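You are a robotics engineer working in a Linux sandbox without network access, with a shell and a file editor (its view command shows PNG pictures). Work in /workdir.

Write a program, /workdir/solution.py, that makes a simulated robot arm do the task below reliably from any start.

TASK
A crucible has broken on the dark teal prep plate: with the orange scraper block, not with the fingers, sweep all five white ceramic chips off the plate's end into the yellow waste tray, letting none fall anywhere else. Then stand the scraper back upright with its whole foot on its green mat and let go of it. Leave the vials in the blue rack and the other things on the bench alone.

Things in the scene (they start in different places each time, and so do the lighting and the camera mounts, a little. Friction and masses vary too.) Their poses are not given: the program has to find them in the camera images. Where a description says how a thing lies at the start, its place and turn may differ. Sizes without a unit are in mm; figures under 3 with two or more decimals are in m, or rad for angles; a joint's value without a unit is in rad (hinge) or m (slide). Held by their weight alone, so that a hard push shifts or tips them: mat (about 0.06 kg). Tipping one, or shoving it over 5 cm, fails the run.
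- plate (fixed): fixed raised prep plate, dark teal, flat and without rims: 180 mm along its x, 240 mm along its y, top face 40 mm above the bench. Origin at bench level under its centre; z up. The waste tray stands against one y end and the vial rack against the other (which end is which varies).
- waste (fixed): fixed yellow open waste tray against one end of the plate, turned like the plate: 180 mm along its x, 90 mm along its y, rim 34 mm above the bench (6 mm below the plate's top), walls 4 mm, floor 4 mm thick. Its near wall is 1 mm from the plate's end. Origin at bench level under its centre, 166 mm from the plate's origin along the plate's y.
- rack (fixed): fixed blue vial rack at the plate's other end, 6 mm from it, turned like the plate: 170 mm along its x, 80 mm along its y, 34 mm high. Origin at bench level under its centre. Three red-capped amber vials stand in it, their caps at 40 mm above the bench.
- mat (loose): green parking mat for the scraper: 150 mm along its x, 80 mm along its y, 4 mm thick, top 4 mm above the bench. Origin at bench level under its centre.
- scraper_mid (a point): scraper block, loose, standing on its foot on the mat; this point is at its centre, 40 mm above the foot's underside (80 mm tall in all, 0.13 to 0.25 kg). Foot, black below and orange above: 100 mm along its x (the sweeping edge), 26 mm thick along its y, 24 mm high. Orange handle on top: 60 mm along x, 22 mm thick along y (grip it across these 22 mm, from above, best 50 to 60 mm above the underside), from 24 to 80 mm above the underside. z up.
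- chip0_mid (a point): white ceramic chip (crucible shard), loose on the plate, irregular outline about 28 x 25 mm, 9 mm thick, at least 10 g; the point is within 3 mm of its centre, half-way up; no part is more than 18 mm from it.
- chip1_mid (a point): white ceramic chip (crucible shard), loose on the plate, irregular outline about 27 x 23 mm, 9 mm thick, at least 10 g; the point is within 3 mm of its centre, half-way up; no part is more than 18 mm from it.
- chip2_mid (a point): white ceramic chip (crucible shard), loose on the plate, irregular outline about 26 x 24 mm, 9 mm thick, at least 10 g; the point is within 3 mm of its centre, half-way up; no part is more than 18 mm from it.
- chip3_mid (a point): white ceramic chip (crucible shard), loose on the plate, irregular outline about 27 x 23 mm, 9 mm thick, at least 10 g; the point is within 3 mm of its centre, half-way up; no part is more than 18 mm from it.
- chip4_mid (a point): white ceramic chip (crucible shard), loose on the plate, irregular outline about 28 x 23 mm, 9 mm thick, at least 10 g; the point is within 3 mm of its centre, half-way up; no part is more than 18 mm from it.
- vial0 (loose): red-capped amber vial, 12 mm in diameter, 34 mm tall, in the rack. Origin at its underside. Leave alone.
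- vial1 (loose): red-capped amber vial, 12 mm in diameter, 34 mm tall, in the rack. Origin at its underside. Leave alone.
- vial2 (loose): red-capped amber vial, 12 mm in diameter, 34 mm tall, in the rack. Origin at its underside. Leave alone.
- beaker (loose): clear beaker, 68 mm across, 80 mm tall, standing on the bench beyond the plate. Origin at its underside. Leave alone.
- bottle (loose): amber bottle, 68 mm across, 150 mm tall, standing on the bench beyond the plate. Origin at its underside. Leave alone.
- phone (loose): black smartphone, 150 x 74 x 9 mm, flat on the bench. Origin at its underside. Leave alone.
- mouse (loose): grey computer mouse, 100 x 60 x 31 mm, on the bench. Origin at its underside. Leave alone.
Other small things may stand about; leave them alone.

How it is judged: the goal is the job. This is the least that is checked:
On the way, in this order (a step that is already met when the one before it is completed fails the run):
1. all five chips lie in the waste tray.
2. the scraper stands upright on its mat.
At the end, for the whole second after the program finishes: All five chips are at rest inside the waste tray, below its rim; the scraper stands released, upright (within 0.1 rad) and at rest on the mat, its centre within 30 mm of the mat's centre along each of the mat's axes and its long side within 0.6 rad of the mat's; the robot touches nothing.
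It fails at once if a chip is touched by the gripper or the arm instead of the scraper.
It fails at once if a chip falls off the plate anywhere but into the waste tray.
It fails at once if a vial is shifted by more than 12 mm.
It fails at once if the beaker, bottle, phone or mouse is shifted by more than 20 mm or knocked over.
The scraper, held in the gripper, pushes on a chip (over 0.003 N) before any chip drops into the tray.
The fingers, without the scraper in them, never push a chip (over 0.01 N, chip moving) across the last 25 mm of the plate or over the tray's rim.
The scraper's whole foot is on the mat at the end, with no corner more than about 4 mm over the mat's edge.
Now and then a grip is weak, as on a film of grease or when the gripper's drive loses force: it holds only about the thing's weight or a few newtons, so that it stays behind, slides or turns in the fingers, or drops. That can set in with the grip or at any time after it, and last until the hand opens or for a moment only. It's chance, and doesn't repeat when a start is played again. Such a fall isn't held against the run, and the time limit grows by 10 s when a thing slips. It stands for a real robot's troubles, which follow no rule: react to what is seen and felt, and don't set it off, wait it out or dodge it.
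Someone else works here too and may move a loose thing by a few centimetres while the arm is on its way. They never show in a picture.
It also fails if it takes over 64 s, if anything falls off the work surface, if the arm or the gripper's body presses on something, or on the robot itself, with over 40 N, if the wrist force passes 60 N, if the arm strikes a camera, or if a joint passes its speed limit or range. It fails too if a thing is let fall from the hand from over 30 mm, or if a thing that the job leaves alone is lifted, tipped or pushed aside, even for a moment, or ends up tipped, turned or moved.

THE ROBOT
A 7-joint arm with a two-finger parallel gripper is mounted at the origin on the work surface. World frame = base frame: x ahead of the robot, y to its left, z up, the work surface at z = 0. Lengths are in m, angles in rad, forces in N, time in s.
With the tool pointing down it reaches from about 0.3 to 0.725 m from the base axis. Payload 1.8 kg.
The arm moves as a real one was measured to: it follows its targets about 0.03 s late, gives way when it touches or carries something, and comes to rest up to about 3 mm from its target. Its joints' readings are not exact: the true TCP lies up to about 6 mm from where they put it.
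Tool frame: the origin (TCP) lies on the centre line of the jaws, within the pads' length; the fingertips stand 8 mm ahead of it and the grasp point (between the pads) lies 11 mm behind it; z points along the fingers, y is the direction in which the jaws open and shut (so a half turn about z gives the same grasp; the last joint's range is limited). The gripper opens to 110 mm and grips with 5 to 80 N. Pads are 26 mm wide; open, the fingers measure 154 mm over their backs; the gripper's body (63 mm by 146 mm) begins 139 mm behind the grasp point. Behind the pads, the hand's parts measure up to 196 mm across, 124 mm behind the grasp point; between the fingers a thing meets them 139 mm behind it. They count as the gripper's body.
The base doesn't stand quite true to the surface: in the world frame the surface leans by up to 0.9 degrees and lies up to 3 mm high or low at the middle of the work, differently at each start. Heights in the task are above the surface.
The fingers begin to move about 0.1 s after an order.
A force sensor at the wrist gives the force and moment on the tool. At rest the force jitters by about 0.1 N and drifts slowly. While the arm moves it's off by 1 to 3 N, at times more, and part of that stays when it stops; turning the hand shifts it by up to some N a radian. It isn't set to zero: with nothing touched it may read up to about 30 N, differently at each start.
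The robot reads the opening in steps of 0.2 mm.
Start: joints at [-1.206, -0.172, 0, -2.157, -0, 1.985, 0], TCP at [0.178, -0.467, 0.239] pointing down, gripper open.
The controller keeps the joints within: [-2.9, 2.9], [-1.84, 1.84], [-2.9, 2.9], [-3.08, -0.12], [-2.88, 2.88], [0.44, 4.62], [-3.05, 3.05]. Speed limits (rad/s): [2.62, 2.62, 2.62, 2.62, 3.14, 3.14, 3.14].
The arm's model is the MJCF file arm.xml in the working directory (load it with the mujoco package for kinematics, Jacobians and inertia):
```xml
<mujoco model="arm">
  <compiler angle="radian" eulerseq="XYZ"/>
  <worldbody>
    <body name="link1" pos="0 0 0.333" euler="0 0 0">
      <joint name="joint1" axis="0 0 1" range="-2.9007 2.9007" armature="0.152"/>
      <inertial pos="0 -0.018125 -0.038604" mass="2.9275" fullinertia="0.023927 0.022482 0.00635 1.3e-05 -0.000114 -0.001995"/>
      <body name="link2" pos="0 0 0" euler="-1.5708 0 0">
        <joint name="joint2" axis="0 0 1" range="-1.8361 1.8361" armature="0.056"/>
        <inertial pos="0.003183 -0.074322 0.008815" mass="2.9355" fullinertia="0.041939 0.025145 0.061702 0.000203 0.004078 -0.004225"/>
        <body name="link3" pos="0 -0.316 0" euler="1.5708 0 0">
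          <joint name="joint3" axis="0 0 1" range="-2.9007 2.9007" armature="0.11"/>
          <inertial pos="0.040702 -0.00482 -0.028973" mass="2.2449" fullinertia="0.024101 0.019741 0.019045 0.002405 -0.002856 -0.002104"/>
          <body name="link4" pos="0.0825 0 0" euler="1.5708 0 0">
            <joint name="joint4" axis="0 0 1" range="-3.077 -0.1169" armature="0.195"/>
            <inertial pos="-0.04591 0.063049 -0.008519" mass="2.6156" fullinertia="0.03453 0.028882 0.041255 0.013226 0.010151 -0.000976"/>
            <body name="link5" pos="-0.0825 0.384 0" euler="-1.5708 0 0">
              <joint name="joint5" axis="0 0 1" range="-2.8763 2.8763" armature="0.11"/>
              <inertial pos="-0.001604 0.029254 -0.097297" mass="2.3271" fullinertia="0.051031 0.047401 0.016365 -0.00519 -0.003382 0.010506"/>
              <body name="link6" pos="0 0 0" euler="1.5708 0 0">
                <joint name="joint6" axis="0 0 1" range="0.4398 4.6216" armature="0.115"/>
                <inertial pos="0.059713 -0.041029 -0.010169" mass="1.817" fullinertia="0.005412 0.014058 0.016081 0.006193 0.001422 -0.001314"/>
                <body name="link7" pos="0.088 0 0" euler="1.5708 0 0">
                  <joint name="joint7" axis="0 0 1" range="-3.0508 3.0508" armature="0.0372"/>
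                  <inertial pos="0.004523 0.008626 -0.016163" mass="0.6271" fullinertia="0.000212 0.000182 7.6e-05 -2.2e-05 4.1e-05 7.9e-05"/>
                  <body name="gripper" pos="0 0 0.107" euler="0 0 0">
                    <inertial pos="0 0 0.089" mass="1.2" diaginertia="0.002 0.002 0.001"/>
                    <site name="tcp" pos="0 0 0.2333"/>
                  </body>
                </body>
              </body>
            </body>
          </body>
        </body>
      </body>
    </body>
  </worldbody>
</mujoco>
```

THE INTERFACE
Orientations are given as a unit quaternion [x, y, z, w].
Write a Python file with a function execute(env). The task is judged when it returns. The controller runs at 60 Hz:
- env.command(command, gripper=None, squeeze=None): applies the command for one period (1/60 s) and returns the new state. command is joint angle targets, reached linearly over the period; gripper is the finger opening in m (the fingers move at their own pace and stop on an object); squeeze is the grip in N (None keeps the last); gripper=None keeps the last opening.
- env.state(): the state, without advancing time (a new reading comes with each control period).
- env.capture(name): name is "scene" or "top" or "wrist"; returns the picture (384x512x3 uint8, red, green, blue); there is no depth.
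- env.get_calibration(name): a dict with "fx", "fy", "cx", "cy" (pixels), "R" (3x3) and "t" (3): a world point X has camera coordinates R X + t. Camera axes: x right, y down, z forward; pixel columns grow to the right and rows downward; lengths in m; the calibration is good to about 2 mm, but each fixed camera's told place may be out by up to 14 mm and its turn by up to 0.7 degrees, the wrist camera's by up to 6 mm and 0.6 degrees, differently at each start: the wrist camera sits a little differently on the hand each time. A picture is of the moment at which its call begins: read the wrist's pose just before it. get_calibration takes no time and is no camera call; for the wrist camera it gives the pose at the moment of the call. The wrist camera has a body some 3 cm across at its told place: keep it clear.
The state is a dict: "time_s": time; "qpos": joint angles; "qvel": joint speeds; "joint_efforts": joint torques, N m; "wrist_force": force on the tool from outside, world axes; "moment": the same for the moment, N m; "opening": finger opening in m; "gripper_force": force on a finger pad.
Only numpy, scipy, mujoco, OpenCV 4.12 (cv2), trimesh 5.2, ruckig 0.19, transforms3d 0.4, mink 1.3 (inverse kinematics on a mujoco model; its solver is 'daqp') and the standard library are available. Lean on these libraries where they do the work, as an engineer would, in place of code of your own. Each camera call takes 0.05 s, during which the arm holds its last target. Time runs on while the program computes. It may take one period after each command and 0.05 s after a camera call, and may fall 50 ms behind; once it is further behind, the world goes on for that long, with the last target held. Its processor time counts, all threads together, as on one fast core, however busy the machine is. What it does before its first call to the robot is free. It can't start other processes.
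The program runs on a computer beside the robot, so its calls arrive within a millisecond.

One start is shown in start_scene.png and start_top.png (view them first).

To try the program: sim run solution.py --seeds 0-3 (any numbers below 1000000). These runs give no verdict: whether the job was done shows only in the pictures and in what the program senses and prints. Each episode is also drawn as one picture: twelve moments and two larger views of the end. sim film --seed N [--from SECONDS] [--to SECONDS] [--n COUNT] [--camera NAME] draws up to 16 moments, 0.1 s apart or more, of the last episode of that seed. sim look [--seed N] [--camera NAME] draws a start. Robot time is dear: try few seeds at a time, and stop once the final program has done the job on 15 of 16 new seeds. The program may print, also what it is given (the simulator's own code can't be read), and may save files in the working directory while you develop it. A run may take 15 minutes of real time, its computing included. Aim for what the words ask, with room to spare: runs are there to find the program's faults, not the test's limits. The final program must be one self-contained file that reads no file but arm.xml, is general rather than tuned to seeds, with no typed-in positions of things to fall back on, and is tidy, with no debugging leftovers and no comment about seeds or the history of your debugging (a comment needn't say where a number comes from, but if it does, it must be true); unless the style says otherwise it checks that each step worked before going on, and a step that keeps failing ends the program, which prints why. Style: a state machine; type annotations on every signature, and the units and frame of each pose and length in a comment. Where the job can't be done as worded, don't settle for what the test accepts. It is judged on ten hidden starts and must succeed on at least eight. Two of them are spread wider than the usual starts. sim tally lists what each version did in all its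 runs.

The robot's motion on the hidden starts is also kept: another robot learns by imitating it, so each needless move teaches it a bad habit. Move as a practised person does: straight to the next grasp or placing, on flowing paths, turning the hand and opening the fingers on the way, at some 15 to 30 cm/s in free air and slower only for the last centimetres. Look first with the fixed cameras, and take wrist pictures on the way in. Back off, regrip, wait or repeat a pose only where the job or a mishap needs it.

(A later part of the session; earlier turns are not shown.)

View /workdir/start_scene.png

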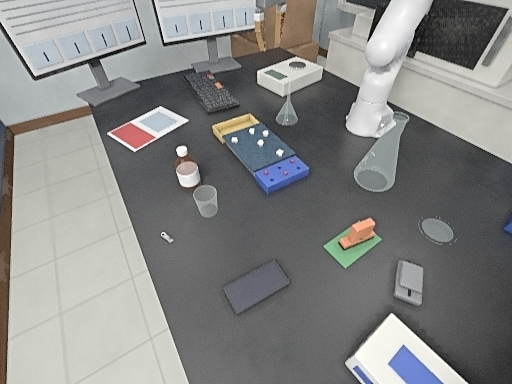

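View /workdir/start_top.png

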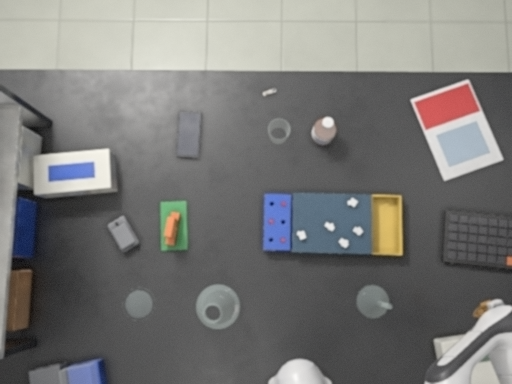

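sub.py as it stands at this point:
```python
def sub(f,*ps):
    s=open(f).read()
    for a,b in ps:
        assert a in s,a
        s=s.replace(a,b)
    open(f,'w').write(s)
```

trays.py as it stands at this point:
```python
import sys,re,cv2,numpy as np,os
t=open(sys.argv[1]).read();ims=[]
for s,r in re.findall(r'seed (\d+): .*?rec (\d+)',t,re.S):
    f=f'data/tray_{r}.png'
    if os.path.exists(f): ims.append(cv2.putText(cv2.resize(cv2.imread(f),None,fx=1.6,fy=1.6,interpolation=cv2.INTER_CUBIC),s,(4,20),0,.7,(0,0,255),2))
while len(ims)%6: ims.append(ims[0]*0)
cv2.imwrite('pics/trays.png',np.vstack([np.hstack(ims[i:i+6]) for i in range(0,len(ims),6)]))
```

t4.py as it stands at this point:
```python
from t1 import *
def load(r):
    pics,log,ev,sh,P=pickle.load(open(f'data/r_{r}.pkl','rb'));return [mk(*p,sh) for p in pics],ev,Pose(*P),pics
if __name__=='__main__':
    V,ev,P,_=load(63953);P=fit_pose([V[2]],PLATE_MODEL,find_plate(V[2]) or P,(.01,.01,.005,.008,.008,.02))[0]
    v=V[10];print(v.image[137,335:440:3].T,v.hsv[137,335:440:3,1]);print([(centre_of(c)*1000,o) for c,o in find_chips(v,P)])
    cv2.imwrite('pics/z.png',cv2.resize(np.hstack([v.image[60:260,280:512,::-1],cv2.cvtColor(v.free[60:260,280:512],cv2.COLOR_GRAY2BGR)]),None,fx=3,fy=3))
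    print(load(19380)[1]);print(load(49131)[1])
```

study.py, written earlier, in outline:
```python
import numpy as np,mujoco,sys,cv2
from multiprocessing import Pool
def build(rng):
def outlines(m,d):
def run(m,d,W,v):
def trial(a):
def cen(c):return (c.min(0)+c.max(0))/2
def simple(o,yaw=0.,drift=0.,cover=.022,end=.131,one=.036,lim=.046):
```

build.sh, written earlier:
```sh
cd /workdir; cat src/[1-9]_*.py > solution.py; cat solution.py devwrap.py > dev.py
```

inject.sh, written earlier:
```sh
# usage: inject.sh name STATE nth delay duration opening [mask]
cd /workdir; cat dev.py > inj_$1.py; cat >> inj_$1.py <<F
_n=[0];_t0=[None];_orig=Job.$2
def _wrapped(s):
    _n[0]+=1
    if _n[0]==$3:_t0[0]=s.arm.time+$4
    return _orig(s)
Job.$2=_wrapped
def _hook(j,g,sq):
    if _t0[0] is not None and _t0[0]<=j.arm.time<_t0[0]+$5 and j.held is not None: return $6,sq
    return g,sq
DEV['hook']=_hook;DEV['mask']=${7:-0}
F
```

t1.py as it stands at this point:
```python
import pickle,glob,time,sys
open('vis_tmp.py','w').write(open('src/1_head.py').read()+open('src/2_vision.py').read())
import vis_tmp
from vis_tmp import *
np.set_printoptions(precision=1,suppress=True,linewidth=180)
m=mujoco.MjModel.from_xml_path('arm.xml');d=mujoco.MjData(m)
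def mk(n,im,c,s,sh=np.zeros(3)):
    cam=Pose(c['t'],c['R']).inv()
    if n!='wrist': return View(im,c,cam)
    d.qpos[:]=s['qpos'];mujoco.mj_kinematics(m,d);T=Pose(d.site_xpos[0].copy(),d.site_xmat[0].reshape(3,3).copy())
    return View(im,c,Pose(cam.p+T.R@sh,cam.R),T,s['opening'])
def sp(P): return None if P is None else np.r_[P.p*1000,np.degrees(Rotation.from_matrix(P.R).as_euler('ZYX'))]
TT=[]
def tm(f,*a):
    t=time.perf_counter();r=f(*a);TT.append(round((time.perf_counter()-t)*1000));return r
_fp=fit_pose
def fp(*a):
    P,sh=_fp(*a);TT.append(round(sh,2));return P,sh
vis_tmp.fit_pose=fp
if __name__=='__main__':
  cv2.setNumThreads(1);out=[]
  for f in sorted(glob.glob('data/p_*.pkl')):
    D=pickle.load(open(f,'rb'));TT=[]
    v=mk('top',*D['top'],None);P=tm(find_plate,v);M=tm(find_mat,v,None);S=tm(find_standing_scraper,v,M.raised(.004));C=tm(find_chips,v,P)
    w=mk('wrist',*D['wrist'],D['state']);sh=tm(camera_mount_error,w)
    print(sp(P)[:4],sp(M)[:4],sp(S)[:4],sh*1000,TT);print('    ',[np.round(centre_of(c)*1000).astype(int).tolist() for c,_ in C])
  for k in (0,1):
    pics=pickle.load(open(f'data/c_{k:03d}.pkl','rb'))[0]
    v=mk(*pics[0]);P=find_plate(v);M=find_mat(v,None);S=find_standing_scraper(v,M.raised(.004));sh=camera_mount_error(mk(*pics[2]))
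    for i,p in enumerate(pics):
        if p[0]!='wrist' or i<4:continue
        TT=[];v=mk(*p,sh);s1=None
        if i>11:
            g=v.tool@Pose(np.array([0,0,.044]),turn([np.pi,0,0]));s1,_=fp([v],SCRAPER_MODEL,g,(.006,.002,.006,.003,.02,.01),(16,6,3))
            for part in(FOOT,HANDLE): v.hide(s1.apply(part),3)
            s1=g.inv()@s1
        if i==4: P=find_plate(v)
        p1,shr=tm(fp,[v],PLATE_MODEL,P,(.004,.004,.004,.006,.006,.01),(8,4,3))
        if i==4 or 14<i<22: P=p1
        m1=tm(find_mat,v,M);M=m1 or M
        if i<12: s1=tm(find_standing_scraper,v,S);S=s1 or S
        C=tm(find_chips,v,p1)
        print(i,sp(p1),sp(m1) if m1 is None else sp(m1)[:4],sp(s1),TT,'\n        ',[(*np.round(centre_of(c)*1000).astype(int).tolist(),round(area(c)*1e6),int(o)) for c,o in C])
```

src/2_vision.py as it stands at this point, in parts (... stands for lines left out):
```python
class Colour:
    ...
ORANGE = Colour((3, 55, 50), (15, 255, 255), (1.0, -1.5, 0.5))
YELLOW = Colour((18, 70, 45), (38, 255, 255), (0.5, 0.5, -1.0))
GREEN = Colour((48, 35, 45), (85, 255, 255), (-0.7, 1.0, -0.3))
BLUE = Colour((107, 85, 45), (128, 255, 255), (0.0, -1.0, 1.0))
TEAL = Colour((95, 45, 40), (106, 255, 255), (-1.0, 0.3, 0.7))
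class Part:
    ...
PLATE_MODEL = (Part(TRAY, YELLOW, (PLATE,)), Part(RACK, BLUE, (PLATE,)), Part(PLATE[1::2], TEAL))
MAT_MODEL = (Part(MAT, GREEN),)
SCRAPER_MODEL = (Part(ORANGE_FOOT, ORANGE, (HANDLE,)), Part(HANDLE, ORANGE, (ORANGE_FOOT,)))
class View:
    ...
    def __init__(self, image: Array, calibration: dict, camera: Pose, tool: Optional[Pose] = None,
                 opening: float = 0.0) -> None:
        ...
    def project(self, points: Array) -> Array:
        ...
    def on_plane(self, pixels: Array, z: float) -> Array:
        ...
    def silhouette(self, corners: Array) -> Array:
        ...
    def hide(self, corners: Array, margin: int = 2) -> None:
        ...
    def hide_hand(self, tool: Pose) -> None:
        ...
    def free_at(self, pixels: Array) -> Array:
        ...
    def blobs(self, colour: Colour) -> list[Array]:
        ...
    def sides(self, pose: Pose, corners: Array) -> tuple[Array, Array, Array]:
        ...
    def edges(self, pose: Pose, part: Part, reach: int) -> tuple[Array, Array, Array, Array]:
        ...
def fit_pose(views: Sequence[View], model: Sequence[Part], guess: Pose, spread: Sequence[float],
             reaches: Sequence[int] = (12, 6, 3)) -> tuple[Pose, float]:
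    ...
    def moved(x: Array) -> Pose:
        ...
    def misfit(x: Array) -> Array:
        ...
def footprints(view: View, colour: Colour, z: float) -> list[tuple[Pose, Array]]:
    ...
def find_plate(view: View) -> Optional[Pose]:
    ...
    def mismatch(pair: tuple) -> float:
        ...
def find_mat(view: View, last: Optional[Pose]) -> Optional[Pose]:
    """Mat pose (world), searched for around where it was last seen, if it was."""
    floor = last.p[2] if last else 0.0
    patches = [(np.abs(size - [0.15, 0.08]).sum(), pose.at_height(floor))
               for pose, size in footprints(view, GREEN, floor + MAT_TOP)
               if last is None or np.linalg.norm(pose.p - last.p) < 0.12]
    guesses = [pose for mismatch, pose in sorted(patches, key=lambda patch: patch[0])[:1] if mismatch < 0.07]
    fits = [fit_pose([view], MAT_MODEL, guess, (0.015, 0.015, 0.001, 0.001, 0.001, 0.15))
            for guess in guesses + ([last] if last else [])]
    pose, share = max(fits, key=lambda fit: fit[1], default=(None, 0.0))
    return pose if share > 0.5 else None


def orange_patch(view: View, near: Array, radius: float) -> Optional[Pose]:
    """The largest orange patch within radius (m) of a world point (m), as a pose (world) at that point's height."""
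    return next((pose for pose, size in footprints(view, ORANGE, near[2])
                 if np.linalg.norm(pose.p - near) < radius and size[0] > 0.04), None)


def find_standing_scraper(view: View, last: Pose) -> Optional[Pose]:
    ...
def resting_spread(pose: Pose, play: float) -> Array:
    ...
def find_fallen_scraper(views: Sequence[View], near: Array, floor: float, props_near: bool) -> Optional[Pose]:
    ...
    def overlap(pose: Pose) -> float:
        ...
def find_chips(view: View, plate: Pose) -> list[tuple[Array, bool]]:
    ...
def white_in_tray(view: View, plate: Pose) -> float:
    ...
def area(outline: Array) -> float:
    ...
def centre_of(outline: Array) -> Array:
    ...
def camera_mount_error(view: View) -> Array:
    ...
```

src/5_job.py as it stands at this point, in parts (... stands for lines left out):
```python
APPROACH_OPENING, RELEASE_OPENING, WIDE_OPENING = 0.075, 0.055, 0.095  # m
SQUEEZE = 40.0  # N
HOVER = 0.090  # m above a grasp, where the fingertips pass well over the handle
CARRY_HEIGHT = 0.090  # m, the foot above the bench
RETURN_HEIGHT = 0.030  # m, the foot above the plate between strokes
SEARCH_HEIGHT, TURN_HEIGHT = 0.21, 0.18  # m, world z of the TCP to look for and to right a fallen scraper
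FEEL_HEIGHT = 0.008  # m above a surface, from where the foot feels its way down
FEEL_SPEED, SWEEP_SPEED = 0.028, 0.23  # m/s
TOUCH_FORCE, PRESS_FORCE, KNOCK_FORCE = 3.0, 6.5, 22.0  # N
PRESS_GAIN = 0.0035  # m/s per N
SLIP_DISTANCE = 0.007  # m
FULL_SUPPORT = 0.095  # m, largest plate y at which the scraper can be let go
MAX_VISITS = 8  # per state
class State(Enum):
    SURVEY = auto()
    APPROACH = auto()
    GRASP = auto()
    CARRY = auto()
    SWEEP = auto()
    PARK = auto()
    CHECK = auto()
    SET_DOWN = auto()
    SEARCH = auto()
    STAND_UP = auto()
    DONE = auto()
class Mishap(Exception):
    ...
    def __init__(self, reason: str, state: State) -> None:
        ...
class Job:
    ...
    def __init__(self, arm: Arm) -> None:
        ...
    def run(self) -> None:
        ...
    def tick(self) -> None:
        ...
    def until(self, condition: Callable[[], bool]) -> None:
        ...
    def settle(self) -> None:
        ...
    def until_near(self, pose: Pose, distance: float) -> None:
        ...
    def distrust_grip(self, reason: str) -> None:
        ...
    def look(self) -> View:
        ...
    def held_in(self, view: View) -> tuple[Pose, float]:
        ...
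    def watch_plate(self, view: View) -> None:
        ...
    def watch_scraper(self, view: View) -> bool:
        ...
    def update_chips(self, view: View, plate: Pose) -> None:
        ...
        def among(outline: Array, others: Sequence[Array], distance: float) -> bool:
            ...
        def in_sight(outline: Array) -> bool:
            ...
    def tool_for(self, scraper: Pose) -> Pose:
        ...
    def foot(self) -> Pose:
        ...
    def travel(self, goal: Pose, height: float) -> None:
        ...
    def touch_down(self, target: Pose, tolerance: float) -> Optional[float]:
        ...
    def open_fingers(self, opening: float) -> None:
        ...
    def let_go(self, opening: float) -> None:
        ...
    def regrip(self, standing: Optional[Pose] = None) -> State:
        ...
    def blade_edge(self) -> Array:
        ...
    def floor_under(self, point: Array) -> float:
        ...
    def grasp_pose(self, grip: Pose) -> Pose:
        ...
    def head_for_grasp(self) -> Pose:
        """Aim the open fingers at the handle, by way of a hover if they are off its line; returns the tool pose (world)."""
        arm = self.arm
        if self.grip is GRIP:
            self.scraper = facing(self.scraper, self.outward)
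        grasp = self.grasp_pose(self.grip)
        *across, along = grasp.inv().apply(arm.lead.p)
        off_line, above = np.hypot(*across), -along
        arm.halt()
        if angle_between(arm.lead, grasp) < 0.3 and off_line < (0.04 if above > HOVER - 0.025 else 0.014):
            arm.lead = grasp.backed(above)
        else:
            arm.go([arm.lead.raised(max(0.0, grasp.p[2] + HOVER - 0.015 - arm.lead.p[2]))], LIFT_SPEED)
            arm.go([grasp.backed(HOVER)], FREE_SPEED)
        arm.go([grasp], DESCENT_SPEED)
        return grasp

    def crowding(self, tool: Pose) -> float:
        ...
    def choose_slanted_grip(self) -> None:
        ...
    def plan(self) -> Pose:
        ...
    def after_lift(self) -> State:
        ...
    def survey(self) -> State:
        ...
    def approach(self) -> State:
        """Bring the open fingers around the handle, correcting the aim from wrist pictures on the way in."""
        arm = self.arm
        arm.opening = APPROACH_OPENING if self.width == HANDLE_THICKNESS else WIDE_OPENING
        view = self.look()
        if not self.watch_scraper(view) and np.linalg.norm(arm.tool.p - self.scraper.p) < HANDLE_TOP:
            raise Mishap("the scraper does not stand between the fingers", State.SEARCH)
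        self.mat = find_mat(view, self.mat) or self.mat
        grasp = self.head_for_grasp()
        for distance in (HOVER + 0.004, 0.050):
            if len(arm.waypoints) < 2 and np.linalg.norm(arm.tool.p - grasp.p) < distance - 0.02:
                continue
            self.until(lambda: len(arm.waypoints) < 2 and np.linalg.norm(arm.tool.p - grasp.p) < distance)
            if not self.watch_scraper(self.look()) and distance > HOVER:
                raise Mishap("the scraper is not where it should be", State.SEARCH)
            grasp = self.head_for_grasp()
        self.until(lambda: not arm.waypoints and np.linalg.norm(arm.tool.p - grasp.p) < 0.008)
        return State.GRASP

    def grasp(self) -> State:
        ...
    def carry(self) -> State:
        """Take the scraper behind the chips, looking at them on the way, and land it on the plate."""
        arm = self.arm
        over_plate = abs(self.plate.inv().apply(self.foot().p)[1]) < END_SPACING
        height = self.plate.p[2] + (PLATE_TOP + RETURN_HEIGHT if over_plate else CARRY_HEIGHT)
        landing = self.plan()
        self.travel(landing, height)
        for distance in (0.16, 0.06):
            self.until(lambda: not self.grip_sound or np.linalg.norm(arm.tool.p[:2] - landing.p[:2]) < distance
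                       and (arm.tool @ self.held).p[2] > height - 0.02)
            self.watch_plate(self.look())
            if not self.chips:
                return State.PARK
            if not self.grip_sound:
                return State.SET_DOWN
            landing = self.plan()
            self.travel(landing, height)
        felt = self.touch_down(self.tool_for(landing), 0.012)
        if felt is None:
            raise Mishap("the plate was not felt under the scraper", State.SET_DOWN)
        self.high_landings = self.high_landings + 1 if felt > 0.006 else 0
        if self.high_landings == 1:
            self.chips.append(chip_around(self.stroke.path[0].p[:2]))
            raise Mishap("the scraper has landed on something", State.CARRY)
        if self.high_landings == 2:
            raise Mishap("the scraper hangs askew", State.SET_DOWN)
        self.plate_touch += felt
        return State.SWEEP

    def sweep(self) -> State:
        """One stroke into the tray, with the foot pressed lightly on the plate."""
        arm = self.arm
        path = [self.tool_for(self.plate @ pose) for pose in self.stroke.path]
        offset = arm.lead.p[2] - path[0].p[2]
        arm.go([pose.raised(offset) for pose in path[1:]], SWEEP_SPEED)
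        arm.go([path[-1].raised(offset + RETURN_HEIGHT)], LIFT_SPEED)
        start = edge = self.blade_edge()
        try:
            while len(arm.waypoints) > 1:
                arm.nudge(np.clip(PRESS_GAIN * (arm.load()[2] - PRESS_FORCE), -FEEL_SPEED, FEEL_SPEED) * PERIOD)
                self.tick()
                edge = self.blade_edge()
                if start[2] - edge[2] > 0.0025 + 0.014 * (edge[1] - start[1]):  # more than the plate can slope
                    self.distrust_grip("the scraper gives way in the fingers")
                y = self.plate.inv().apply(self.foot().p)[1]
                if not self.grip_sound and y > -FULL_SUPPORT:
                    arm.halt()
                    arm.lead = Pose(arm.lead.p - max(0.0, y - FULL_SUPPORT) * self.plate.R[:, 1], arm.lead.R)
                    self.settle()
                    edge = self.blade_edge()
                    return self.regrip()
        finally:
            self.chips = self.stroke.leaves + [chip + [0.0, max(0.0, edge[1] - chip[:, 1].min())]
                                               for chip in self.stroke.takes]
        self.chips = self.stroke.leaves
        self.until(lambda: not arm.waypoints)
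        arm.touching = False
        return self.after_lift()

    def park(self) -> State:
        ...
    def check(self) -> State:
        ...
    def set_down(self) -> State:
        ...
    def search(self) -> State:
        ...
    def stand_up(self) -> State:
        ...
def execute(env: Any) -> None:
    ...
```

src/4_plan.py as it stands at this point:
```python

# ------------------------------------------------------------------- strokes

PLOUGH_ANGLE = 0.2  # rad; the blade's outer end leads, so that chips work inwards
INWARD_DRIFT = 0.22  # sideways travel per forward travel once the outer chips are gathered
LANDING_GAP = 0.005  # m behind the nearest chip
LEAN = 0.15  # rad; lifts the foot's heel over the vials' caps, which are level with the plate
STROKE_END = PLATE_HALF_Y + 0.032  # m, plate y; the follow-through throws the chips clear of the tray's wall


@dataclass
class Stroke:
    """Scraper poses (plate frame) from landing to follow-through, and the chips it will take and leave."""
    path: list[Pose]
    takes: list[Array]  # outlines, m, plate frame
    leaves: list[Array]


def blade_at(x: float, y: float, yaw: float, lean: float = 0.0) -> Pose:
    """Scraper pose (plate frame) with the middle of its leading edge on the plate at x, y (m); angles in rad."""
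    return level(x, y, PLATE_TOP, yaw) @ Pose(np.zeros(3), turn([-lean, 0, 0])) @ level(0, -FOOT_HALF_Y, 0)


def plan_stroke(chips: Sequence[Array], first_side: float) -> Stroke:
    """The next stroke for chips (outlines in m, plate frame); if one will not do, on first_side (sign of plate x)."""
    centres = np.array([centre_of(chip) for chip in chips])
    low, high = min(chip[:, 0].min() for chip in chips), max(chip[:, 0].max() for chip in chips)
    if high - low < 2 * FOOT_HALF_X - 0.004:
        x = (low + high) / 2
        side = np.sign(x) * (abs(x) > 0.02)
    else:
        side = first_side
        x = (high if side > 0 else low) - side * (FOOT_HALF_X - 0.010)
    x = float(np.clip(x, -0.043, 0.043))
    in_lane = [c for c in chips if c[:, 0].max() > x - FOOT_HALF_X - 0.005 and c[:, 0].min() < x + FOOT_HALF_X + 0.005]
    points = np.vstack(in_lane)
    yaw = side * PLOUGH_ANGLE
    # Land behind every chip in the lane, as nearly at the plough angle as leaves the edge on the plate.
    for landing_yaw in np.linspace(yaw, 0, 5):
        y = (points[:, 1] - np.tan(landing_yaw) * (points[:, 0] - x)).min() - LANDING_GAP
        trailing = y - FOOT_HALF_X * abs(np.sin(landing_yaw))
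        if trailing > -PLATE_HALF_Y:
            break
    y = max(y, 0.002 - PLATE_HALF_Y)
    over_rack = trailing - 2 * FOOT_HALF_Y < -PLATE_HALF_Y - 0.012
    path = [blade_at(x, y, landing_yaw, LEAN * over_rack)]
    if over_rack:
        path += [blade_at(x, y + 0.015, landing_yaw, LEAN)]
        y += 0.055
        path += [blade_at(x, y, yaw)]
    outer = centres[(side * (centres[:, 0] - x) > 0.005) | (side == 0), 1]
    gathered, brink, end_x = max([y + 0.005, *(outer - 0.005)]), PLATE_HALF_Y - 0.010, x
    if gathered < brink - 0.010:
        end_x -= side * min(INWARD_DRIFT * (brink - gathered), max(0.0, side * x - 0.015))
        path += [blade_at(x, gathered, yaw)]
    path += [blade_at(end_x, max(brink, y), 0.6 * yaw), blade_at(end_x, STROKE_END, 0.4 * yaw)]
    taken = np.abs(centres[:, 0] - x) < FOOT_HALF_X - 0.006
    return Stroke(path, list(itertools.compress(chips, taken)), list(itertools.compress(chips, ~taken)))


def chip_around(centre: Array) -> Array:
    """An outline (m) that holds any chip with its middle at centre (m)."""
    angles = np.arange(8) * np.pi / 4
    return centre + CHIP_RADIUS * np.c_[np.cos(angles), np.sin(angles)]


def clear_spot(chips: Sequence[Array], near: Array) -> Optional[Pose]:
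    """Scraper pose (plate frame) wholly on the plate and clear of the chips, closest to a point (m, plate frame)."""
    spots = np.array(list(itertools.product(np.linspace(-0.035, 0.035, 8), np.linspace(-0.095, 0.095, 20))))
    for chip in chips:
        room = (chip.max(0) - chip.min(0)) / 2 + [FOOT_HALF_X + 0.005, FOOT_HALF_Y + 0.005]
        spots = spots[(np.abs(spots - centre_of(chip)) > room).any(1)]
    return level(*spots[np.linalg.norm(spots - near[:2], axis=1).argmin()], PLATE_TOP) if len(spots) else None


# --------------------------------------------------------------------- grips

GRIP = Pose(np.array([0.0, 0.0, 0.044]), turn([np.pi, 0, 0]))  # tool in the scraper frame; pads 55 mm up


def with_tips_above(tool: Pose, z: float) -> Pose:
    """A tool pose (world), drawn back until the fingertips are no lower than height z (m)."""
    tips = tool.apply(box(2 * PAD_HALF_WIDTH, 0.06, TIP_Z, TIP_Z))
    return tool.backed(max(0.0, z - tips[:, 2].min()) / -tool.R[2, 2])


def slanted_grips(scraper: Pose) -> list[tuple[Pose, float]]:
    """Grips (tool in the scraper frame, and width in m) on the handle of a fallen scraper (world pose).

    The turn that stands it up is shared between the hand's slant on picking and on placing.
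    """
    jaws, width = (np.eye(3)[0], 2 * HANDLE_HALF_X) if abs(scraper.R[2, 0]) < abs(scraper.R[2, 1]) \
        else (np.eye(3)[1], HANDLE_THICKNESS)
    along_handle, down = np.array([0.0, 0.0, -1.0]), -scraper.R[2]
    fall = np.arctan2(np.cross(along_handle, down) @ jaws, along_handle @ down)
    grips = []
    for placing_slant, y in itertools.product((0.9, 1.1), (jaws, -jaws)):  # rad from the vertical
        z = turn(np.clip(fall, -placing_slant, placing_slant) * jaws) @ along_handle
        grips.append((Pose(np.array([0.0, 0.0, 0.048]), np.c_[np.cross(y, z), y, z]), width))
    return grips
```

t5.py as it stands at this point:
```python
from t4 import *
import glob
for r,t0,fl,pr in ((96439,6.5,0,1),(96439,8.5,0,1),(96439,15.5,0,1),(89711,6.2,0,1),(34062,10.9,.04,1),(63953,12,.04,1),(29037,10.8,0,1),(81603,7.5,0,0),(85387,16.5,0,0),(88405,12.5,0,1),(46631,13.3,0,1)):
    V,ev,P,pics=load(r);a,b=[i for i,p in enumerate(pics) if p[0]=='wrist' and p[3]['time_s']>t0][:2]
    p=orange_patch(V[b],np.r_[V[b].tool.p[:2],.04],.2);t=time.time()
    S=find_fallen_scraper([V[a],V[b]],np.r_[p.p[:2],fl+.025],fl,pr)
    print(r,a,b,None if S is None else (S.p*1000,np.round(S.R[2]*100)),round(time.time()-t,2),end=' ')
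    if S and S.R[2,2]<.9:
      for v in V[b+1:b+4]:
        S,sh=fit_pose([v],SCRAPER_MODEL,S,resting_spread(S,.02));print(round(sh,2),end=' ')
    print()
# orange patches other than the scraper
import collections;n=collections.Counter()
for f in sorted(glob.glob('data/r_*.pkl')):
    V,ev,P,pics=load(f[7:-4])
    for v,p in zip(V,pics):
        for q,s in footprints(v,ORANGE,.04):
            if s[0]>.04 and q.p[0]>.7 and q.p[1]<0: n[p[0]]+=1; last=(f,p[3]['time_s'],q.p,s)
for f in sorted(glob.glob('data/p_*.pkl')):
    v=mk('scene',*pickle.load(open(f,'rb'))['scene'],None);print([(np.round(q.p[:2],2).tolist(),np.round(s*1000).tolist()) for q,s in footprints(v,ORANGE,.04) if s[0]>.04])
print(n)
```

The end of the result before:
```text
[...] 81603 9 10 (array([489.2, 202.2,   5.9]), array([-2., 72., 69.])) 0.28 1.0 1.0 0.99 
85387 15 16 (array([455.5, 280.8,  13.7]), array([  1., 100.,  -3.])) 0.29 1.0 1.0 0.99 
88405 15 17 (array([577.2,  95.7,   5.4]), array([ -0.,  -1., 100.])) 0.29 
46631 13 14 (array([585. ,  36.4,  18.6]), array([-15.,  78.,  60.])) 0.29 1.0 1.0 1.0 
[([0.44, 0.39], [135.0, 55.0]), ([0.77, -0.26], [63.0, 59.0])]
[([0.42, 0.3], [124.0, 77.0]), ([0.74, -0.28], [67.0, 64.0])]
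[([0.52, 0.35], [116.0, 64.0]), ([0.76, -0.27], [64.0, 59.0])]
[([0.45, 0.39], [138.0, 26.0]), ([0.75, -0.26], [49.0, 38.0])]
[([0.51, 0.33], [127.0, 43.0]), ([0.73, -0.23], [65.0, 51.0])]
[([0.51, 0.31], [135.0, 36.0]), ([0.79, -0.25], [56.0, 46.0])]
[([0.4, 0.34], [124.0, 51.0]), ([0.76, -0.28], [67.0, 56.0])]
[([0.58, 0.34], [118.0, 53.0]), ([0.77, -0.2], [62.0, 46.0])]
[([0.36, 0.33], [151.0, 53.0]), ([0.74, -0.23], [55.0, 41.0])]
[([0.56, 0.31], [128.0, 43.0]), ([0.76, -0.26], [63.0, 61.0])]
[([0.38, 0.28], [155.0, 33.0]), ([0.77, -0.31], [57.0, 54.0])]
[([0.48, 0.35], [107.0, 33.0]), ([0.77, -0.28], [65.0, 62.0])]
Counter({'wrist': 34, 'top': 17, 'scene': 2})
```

```bash
cd /workdir; python - <<'E'
from sub import sub
sub('src/2_vision.py',("np.linalg.norm(pose.p - near) < radius and size[0] > 0.04), None)","np.linalg.norm(pose.p - near) < radius and size[0] > 0.07), None)"),
("The largest orange patch within radius (m) of a world point (m), as a pose (world) at that point's height.","The largest scraper-long orange patch within radius (m) of a world point (m), as a world pose at its height."))
sub('src/5_job.py',
('''        for distance in (0.16, 0.06):
            self.until(lambda: not self.grip_sound or np.linalg.norm(arm.tool.p[:2] - landing.p[:2]) < distance
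                       and (arm.tool @ self.held).p[2] > height - 0.02)
''','''        self.until(lambda: (arm.tool @ self.held).p[2] > height - 0.02)
        left = np.linalg.norm(arm.tool.p[:2] - landing.p[:2])
        for distance in [left] * over_plate + [d for d in (0.30, 0.16, 0.06) if d < left - 0.05]:
            self.until(lambda: not self.grip_sound or np.linalg.norm(arm.tool.p[:2] - landing.p[:2]) <= distance)
'''),
("over_plate = abs(self.plate.inv().apply(self.foot().p)[1]) < END_SPACING","over_plate = bool(abs(self.plate.inv().apply(self.foot().p)[1]) < END_SPACING)"),
('''        else:
            arm.go([arm.lead.raised(max(0.0, grasp''','''        else:
            if arm.lead.p[2] < min(arm.tool.p[2] - 0.01, grasp.p[2] + HOVER - 0.025):
                arm.freeze()  # the fingers are about to come down on the handle
            arm.go([arm.lead.raised(max(0.0, grasp'''))
E
sh build.sh; sh inject.sh j grasp 1 0.75 0.5 0.025 0; sh inject.sh d sweep 2 0.9 0.9 0.025 1
cat dev.py > inj_m.py; cat >> inj_m.py <<'E'
# the scraper / mat are believed to be 4 cm from where they are until the last pictures, as if just moved
import random
_c=[0];_k=random.choice([1,2]);_w=Job.watch_scraper;_fm=find_mat
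def _ws(s,v):
    r=_w(s,v);_c[0]+=1
    if _c[0]<=_k: s.scraper=s.scraper@level(.02,.033,0,.25)
    return r
Job.watch_scraper=_ws
def find_mat(v,last):
    r=_fm(v,last);j=DEV['job']
    if r and j.held is not None and np.linalg.norm(j.arm.tool.p[:2]-r.p[:2])>.11: return r@level(-.02,.035,0,.2)
    return r
print('late',_k)
E
(for a in "j 26" "d 27-28" "m 29-31"; do set -- $a; echo "=== $1"; sim run inj_$1.py --seeds $2; done) 2>&1 | tee o2.txt | grep -v -e drawn -e '^. run' -e printed| cut -c1-170; python trays.py o2.txt
```

View /workdir/pics/trays.png

```text
=== j
seed 26: ran (35.86 s, 0.26 s of it while the program computed)
  peaks (forces smoothed over 0.04 s; joint_speed as a share of its limit): {'wrist_N': 8.12, 'joint_speed': 0.7}
      0.0 s  SURVEY
      3.3 s  APPROACH
      4.5 s  GRASP
      5.2 s  CARRY
      5.4 s    the grip has lost its force
      5.7 s  SET_DOWN
      6.0 s    the scraper has left the fingers
      6.0 s  SEARCH
      8.3 s  APPROACH
     11.2 s  GRASP
     11.4 s  STAND_UP
          touch -12.8 foot [  36.  -497.2   -7.1   -2.1] chips [(67, -78), (36, 21), (27, 69), (-15, -55), (-55, 65)]
     18.3 s  APPROACH
     19.5 s  GRASP
     20.2 s  CARRY
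          touch 0.1 foot [  44.7 -118.5   42.  -168.6] chips [(37, 17), (-15, -59), (67, -82), (27, 69), (-55, 65)]
     22.7 s  SWEEP
     24.0 s  CARRY
          touch -4.8 foot [-43.4 -61.5  35.3 168.5] chips [(-57, 64), (-26, -30)]
     25.8 s  SWEEP
     26.8 s  PARK
          touch -5.3 foot [  37.4 -494.6    0.7  178.4] chips []
     31.1 s  CHECK
    Done: the plate is clear and the scraper stands on its mat.
    held max 3.6 min share 0.0 first [(4.8, [-0.9, -0.3, 2.0], 0.88)] stalls [(np.float64(8.3), 19)] pics 33
    sink-slack [np.float64(0.0), np.float64(0.0)] white 2361
    final on mat [-2.3  4.1 -2.3 -0.9] plate [ 502.7  -72.4    3.9 -172.8]
    rec 84015
=== d
seed 27: ran (27.56 s, 0.33 s of it while the program computed)
  peaks (forces smoothed over 0.04 s; joint_speed as a share of its limit): {'wrist_N': 7.69, 'joint_speed': 0.69}
      0.0 s  SURVEY
      3.6 s  APPROACH
      4.9 s  GRASP
      5.6 s  CARRY
          touch -0.9 foot [   3.3 -105.8   39.1  -11.5] chips [(7, 72), (37, 2), (66, 93), (-20, -10), (14, -77)]
      8.9 s  SWEEP
     10.1 s  CARRY
          touch 1.2 foot [44.5 71.8 40.3 11.4] chips [(74, 107)]
     11.1 s  SWEEP
     11.6 s  PARK
     12.8 s    the scraper has moved in the fingers
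     13.1 s    the scraper has left the fingers
     13.1 s  SEARCH
     15.3 s  APPROACH
     17.7 s  GRASP
     17.9 s  STAND_UP
          touch 2.2 foot [-300.9  405.7    3.3 -154.6] chips []
     24.3 s  CHECK
    Done: the plate is clear and the scraper stands on its mat.
    held max 2.5 min share 0.0 first [(5.2, [0.3, 0.1, -0.6], 0.94)] stalls [(np.float64(15.3), 24)] pics 21
    sink-slack [np.float64(0.2), np.float64(0.2)] white 2135
    final on mat [ -4.3  -4.    3.4 179.9] plate [648.2 -98.3  -0.6  -5.7]
    rec 99394
seed 28: ran (27.85 s, 0.35 s of it while the program computed)
  peaks (forces smoothed over 0.04 s; joint_speed as a share of its limit): {'wrist_N': 8.32, 'joint_speed': 0.46}
      0.0 s  SURVEY
      3.1 s  APPROACH
      4.3 s  GRASP
      5.0 s  CARRY
          touch -1.8 foot [ -39.4 -106.    38.2  -11.5] chips [(1, 65), (19, -86), (65, 2), (-61, -47), (-55, 53)]
      8.3 s  SWEEP
      9.6 s  CARRY
          touch 1.4 foot [ 44.1 -86.3  39.6  11.4] chips [(31, -57), (65, 1)]
     11.2 s  SWEEP
     12.4 s  PARK
     13.0 s    the scraper has moved in the fingers
     13.2 s    the scraper has left the fingers
     13.2 s  SEARCH
     15.6 s  APPROACH
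     18.5 s  GRASP
     18.7 s  STAND_UP
          touch 2.4 foot [ -45.6  479.6    2.4 -144.1] chips []
     24.7 s  CHECK
    Done: the plate is clear and the scraper stands on its mat.
    held max 4.1 min share 0.12 first [(4.6, [0.2, 0.1, -1.1], 0.91)] stalls [(np.float64(15.6), 25)] pics 22
    sink-slack [np.float64(0.1), np.float64(0.2)] white 1865
    final on mat [  -1.4   -4.2    3.6 -177.6] plate [ 461.1 -151.     1.   -15.9]
    rec 22239
=== m
seed 29: ran (19.38 s)
  peaks (forces smoothed over 0.04 s; joint_speed as a share of its limit): {'wrist_N': 6.97, 'joint_speed': 0.43}
    late 2
      0.0 s  SURVEY
      3.0 s  APPROACH
      5.3 s  GRASP
      6.0 s  CARRY
          touch -2.2 foot [-34.4 -91.2  37.8 -11.5] chips [(-12, 72), (-15, 7), (67, 37), (-56, -55), (20, -63)]
      9.1 s  SWEEP
     10.2 s  CARRY
          touch -1.7 foot [44.4 -5.  36.1 11.3] chips [(67, 36)]
     11.7 s  SWEEP
     12.5 s  PARK
          touch -6.5 foot [ -8.4 424.4  -7.7  -3. ] chips []
     15.7 s  CHECK
    Done: the plate is clear and the scraper stands on its mat.
    held max 3.0 min share 0.94 first [(5.6, [0.7, -0.2, 3.9], 0.94)] stalls [] pics 20
    sink-slack [np.float64(1.6), np.float64(1.1)] white 2561
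    final on mat [   2.6   -1.8   -3.  -179.9] plate [ 556.7 -126.9    6.1   -7.1]
    rec 29134
seed 30: ran (26.93 s)
  peaks (forces smoothed over 0.04 s; joint_speed as a share of its limit): {'wrist_N': 8.76, 'joint_speed': 0.55}
    late 1
      0.0 s  SURVEY
      3.1 s  APPROACH
      4.8 s  GRASP
      5.5 s  CARRY
          touch 2.9 foot [  28.1 -111.5   44.9 -168.6] chips [(48, 97), (-11, -14), (-54, -81), (44, -76), (-54, 66)]
      8.1 s  SWEEP
      9.3 s  CARRY
          touch -1.5 foot [ -44.  -113.2   43.4  168.5] chips [(-55, 69), (-55, -80)]
     11.1 s  SWEEP
     12.3 s  PARK
          touch -6.3 foot [  47.  -516.5   -0.1  166.6] chips []
     16.8 s  CHECK
     17.7 s    the scraper stands off its mat's middle
     17.7 s  APPROACH
     18.7 s  GRASP
     19.4 s  PARK
          touch -8.9 foot [  74.5 -522.3   -3.8  166.1] chips []
     22.1 s  CHECK
    Done: the plate is clear and the scraper stands on its mat.
    held max 5.2 min share 0.91 first [(5.2, [-0.9, -0.2, 2.9], 0.94)] stalls [] pics 30
    sink-slack [np.float64(0.0), np.float64(0.1)] white 2571
    final on mat [ 0.9  0.1 -4.7 -0.2] plate [ 480.8 -156.9    2.7 -176.6]
    rec 20171
seed 31: ran (24.93 s)
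  peaks (forces smoothed over 0.04 s; joint_speed as a share of its limit): {'wrist_N': 18.9, 'joint_speed': 0.34}
    late 2
      0.0 s  SURVEY
      3.3 s  APPROACH
      5.7 s  GRASP
      6.4 s  CARRY
          touch -2.5 foot [ -36.2 -114.7   39.5  -11.5] chips [(-15, -8), (42, 9), (53, 65), (-50, -84), (-61, 81)]
      9.5 s  SWEEP
     10.7 s  CARRY
          touch 0.2 foot [ 44.  -22.5  37.8  11.4] chips [(42, 8), (53, 65)]
     12.2 s  SWEEP
     13.0 s  PARK
          touch -2.1 foot [-100.2  385.2    1.     8.9] chips []
     16.3 s  CHECK
     17.2 s    the scraper stands off its mat's middle
     17.2 s  APPROACH
     18.2 s  GRASP
     18.9 s  PARK
          touch -3.4 foot [-121.4  382.1   -2.     8.4] chips []
     21.3 s  CHECK
    Done: the plate is clear and the scraper stands on its mat.
    held max 2.6 min share 0.94 first [(6.0, [0.1, 0.2, 1.5], 0.97)] stalls [] pics 29
    sink-slack [np.float64(0.0), np.float64(0.2)] white 2146
    final on mat [-1.2 -0.5  0.8 -0.2] plate [557.7 -31.4  -1.   -1.1]
    rec 86341
```

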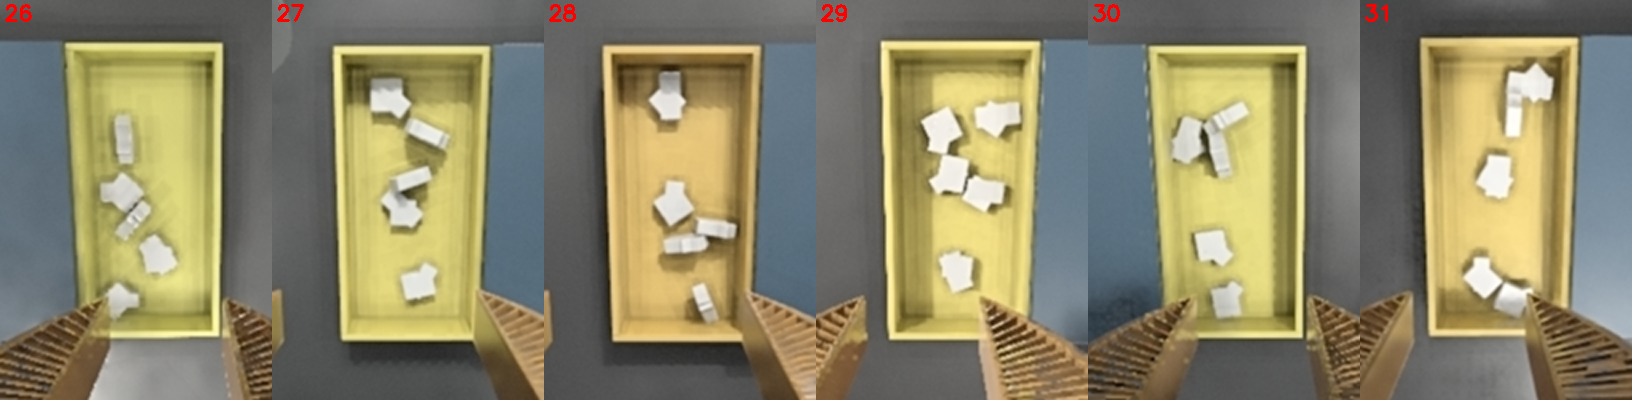

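```bash
cd /workdir; python - <<'E'
from sub import sub
sub('src/4_plan.py',('''        side = first_side
        x = (high if side > 0 else low) - side * (FOOT_HALF_X - 0.010)
''','''        # The lane's inner corner shoulders chips aside: it has to pass near the plate's middle.
        lanes = {1.0: high - FOOT_HALF_X + 0.010, -1.0: low + FOOT_HALF_X - 0.010}
        side = first_side if first_side * lanes[first_side] > 0.025 else max(lanes, key=lambda s: s * lanes[s])
        x = side * max(side * lanes[side], 0.025)
'''),("if one will not do, on first_side","if more are needed, best on first_side"))
sub('src/5_job.py',("0.0025 + 0.014","0.0035 + 0.014"),("(HOVER + 0.004, 0.050)","(HOVER + 0.006, 0.060)"))
sub('src/2_vision.py',('''    fits = [fit_pose([view], MAT_MODEL, guess, (0.015, 0.015, 0.001, 0.001, 0.001, 0.15))
            for guess in guesses + ([last] if last else [])]
    pose, share = max(fits, key=lambda fit: fit[1], default=(None, 0.0))
    return pose if share > 0.5 else None
''','''    if last is not None:  # partly hidden, it may still have been slid aside
        guesses = [last] + guesses + [last @ level(x, y, 0) for x in (0, -0.025, 0.025) for y in (0, -0.025, 0.025)][1:]
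    best, best_share = None, 0.55
    for guess in guesses:
        pose, share = fit_pose([view], MAT_MODEL, guess, (0.015, 0.015, 0.001, 0.001, 0.001, 0.2), (16, 10, 5, 3))
        if share > best_share:
            best, best_share = pose, share
        if share > 0.85:
            break
    return best
'''))
E
sh build.sh; cat > t6.py <<'E'
from t4 import *
import glob,vis_tmp
rng=np.random.default_rng(0);E=[];T=[]
for f in sorted(glob.glob('data/r_*.pkl')):
    V,ev,P,pics=load(f[7:-4]);M0=find_mat(V[0],None);S0=orange_patch(V[0],M0.apply(SCRAPER_MID),.12)
    P1=fit_pose([V[2]],PLATE_MODEL,find_plate(V[2]) or P,(.01,.01,.005,.008,.008,.02))[0];d=P1.p-P.p
    M=Pose(M0.p+d*[1,1,.5],M0.R);S=Pose(S0.p+d,S0.R).at_height(M.p[2]+.004);o=[]
    for v in V[3:6]:
        s=find_standing_scraper(v,S);m_=find_mat(v,M);o.append((s and round(1e3*np.linalg.norm((s.p-S.p)[:2])),m_ and round(1e3*np.linalg.norm((m_.p-M.p)[:2]))));S=s or S;M=m_ or M
    tops=[i for i,p in enumerate(pics) if p[0]=='top'];r=None
    if len(tops)>2 and V[tops[-2]-1].opening<.03:
        v=V[tops[-2]-1];g=v.tool@Pose(np.array([0,0,.044]),turn([np.pi,0,0]));[v.hide(g.apply(p),4) for p in (FOOT,HANDLE)]
        Mf=find_mat(V[tops[-1]-1],M);r=round(1e3*np.linalg.norm((Mf.p-M.p)[:2]))
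        for k in range(7):
            a=rng.uniform(0,6.3);t=time.time();m_=find_mat(v,Mf@level(*(.04*(k>0)*np.array([np.cos(a),np.sin(a)])),0,rng.uniform(-.25,.25)*(k>0)));T.append((k,time.time()-t))
            E.append((k,np.inf if m_ is None else 1e3*np.linalg.norm((m_.p-Mf.p)[:2])))
    print(f[7:-4],o,r)
E=np.array(E);T=np.array(T)
for n,s in(('still',E[:,0]==0),('moved',E[:,0]>0)): print(n,s.sum(),'none',np.isinf(E[s,1]).sum(),'>8mm',((E[s,1]>8)&np.isfinite(E[s,1])).sum(),np.sort(E[s,1][np.isfinite(E[s,1])])[-6:],'ms',1e3*T[s,1].mean(),1e3*T[s,1].max())
E
python t6.py
cat > study3.py <<'E'
import study,solution as S
from study import *
def real(o,first=1.):
    W=[]
    for p in S.plan_stroke([cv2.convexHull(c.astype(np.float32))[:,0].astype(float) for c in o],first).path:
        e=p.apply([0,.013,0]);W.append((e[0],e[1],p.yaw))
    return W
if __name__=='__main__':
    study.pool=Pool(4);ev(real,{},.22,1500)
E
python study3.py
```

```text
000 [(4, 6), (2, 2), (0, 1)] 1
1516 [(4, 2), (2, 1), (0, 1)] None
17856 [(5, 5), (3, 1), (1, 1)] 0
19380 [(8, 12), (2, 2), (1, 2)] None
20171 [(4, 7), (5, 2), (3, 2)] 2
20849 [(4, 4), (1, 3), (0, 1)] 0
22239 [(4, 1), (1, 2), (1, 1)] None
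29037 [(1, 4), (1, 3), (2, 2)] None
29134 [(2, 4), (1, 2), (2, 2)] 2
34062 [(3, 6), (2, 2), (3, 3)] None
46631 [(1, 6), (1, 1), (1, 1)] None
49131 [(5, 6), (0, 3), (0, 0)] None
51347 [(1, 4), (2, 1), (1, 1)] 1
5810 [(4, 6), (2, 1), (1, 1)] 1
63953 [(5, 7), (2, 1), (0, 0)] None
67945 [(None, 3), (3, 2), (1, 1)] 1
69167 [(6, 6), (2, 1), (0, 0)] None
76497 [(1, 5), (2, 1), (1, 2)] 1
77323 [(4, 2), (2, 1), (1, 1)] None
81603 [(9, 9), (3, 1), (0, 0)] None
84015 [(11, 10), (1, 1), (2, 3)] 3
85387 [(9, 9), (3, 1), (0, 0)] None
86341 [(4, 4), (3, 1), (0, 0)] 2
87622 [(9, 7), (2, 1), (1, 1)] 1
88405 [(2, 4), (1, 1), (1, 1)] None
89711 [(9, 9), (1, 2), (1, 1)] None
90449 [(9, 9), (1, 2), (1, 1)] 1
96439 [(4, 6), (1, 2), (2, 1)] None
99394 [(3, 2), (2, 0), (0, 0)] None
still 13 none 0 >8mm 0 [0.8 0.9 1.2 2.9 3.2 4.7] ms 5.9676720545842095 8.862018585205078
moved 78 none 0 >8mm 0 [4.6 4.8 4.8 4.8 4.8 4.8] ms 12.797126403221718 24.029016494750977
multiprocessing.pool.RemoteTraceback: 
"""
Traceback (most recent call last):
  File "/workdir/study.py", line 34, in trial
    e=rng.normal(0,.0015,2);W=np.array(plan([c+e for c in o],**kw));run(m,d,W,v);n+=1
                                       ~~~~^^^^^^^^^^^^^^^^^^^^^^^
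  File "/workdir/study3.py", line 5, in real
    for p in S.plan_stroke([cv2.convexHull(c.astype(np.float32))[:,0].astype(float) for c in o],first).path:
             ^^^^^^^^^^^^^
AttributeError: 'numpy.ndarray' object has no attribute 'plan_stroke'
"""

The above exception was the direct cause of the following exception:

Traceback (most recent call last):
  File "/workdir/study3.py", line 9, in <module>
    study.pool=Pool(4);ev(real,{},.22,1500)
                       ~~^^^^^^^^^^^^^^^^^^
  File "/workdir/study.py", line 54, in ev
    R=np.array(pool.map(trial,[(s,plan,kw,v) for s in range(N)]),float)
               ~~~~~~~~^^^^^^^^^^^^^^^^^^^^^^^^^^^^^^^^^^^^^^^^^
AttributeError: 'numpy.ndarray' object has no attribute 'plan_stroke'
```

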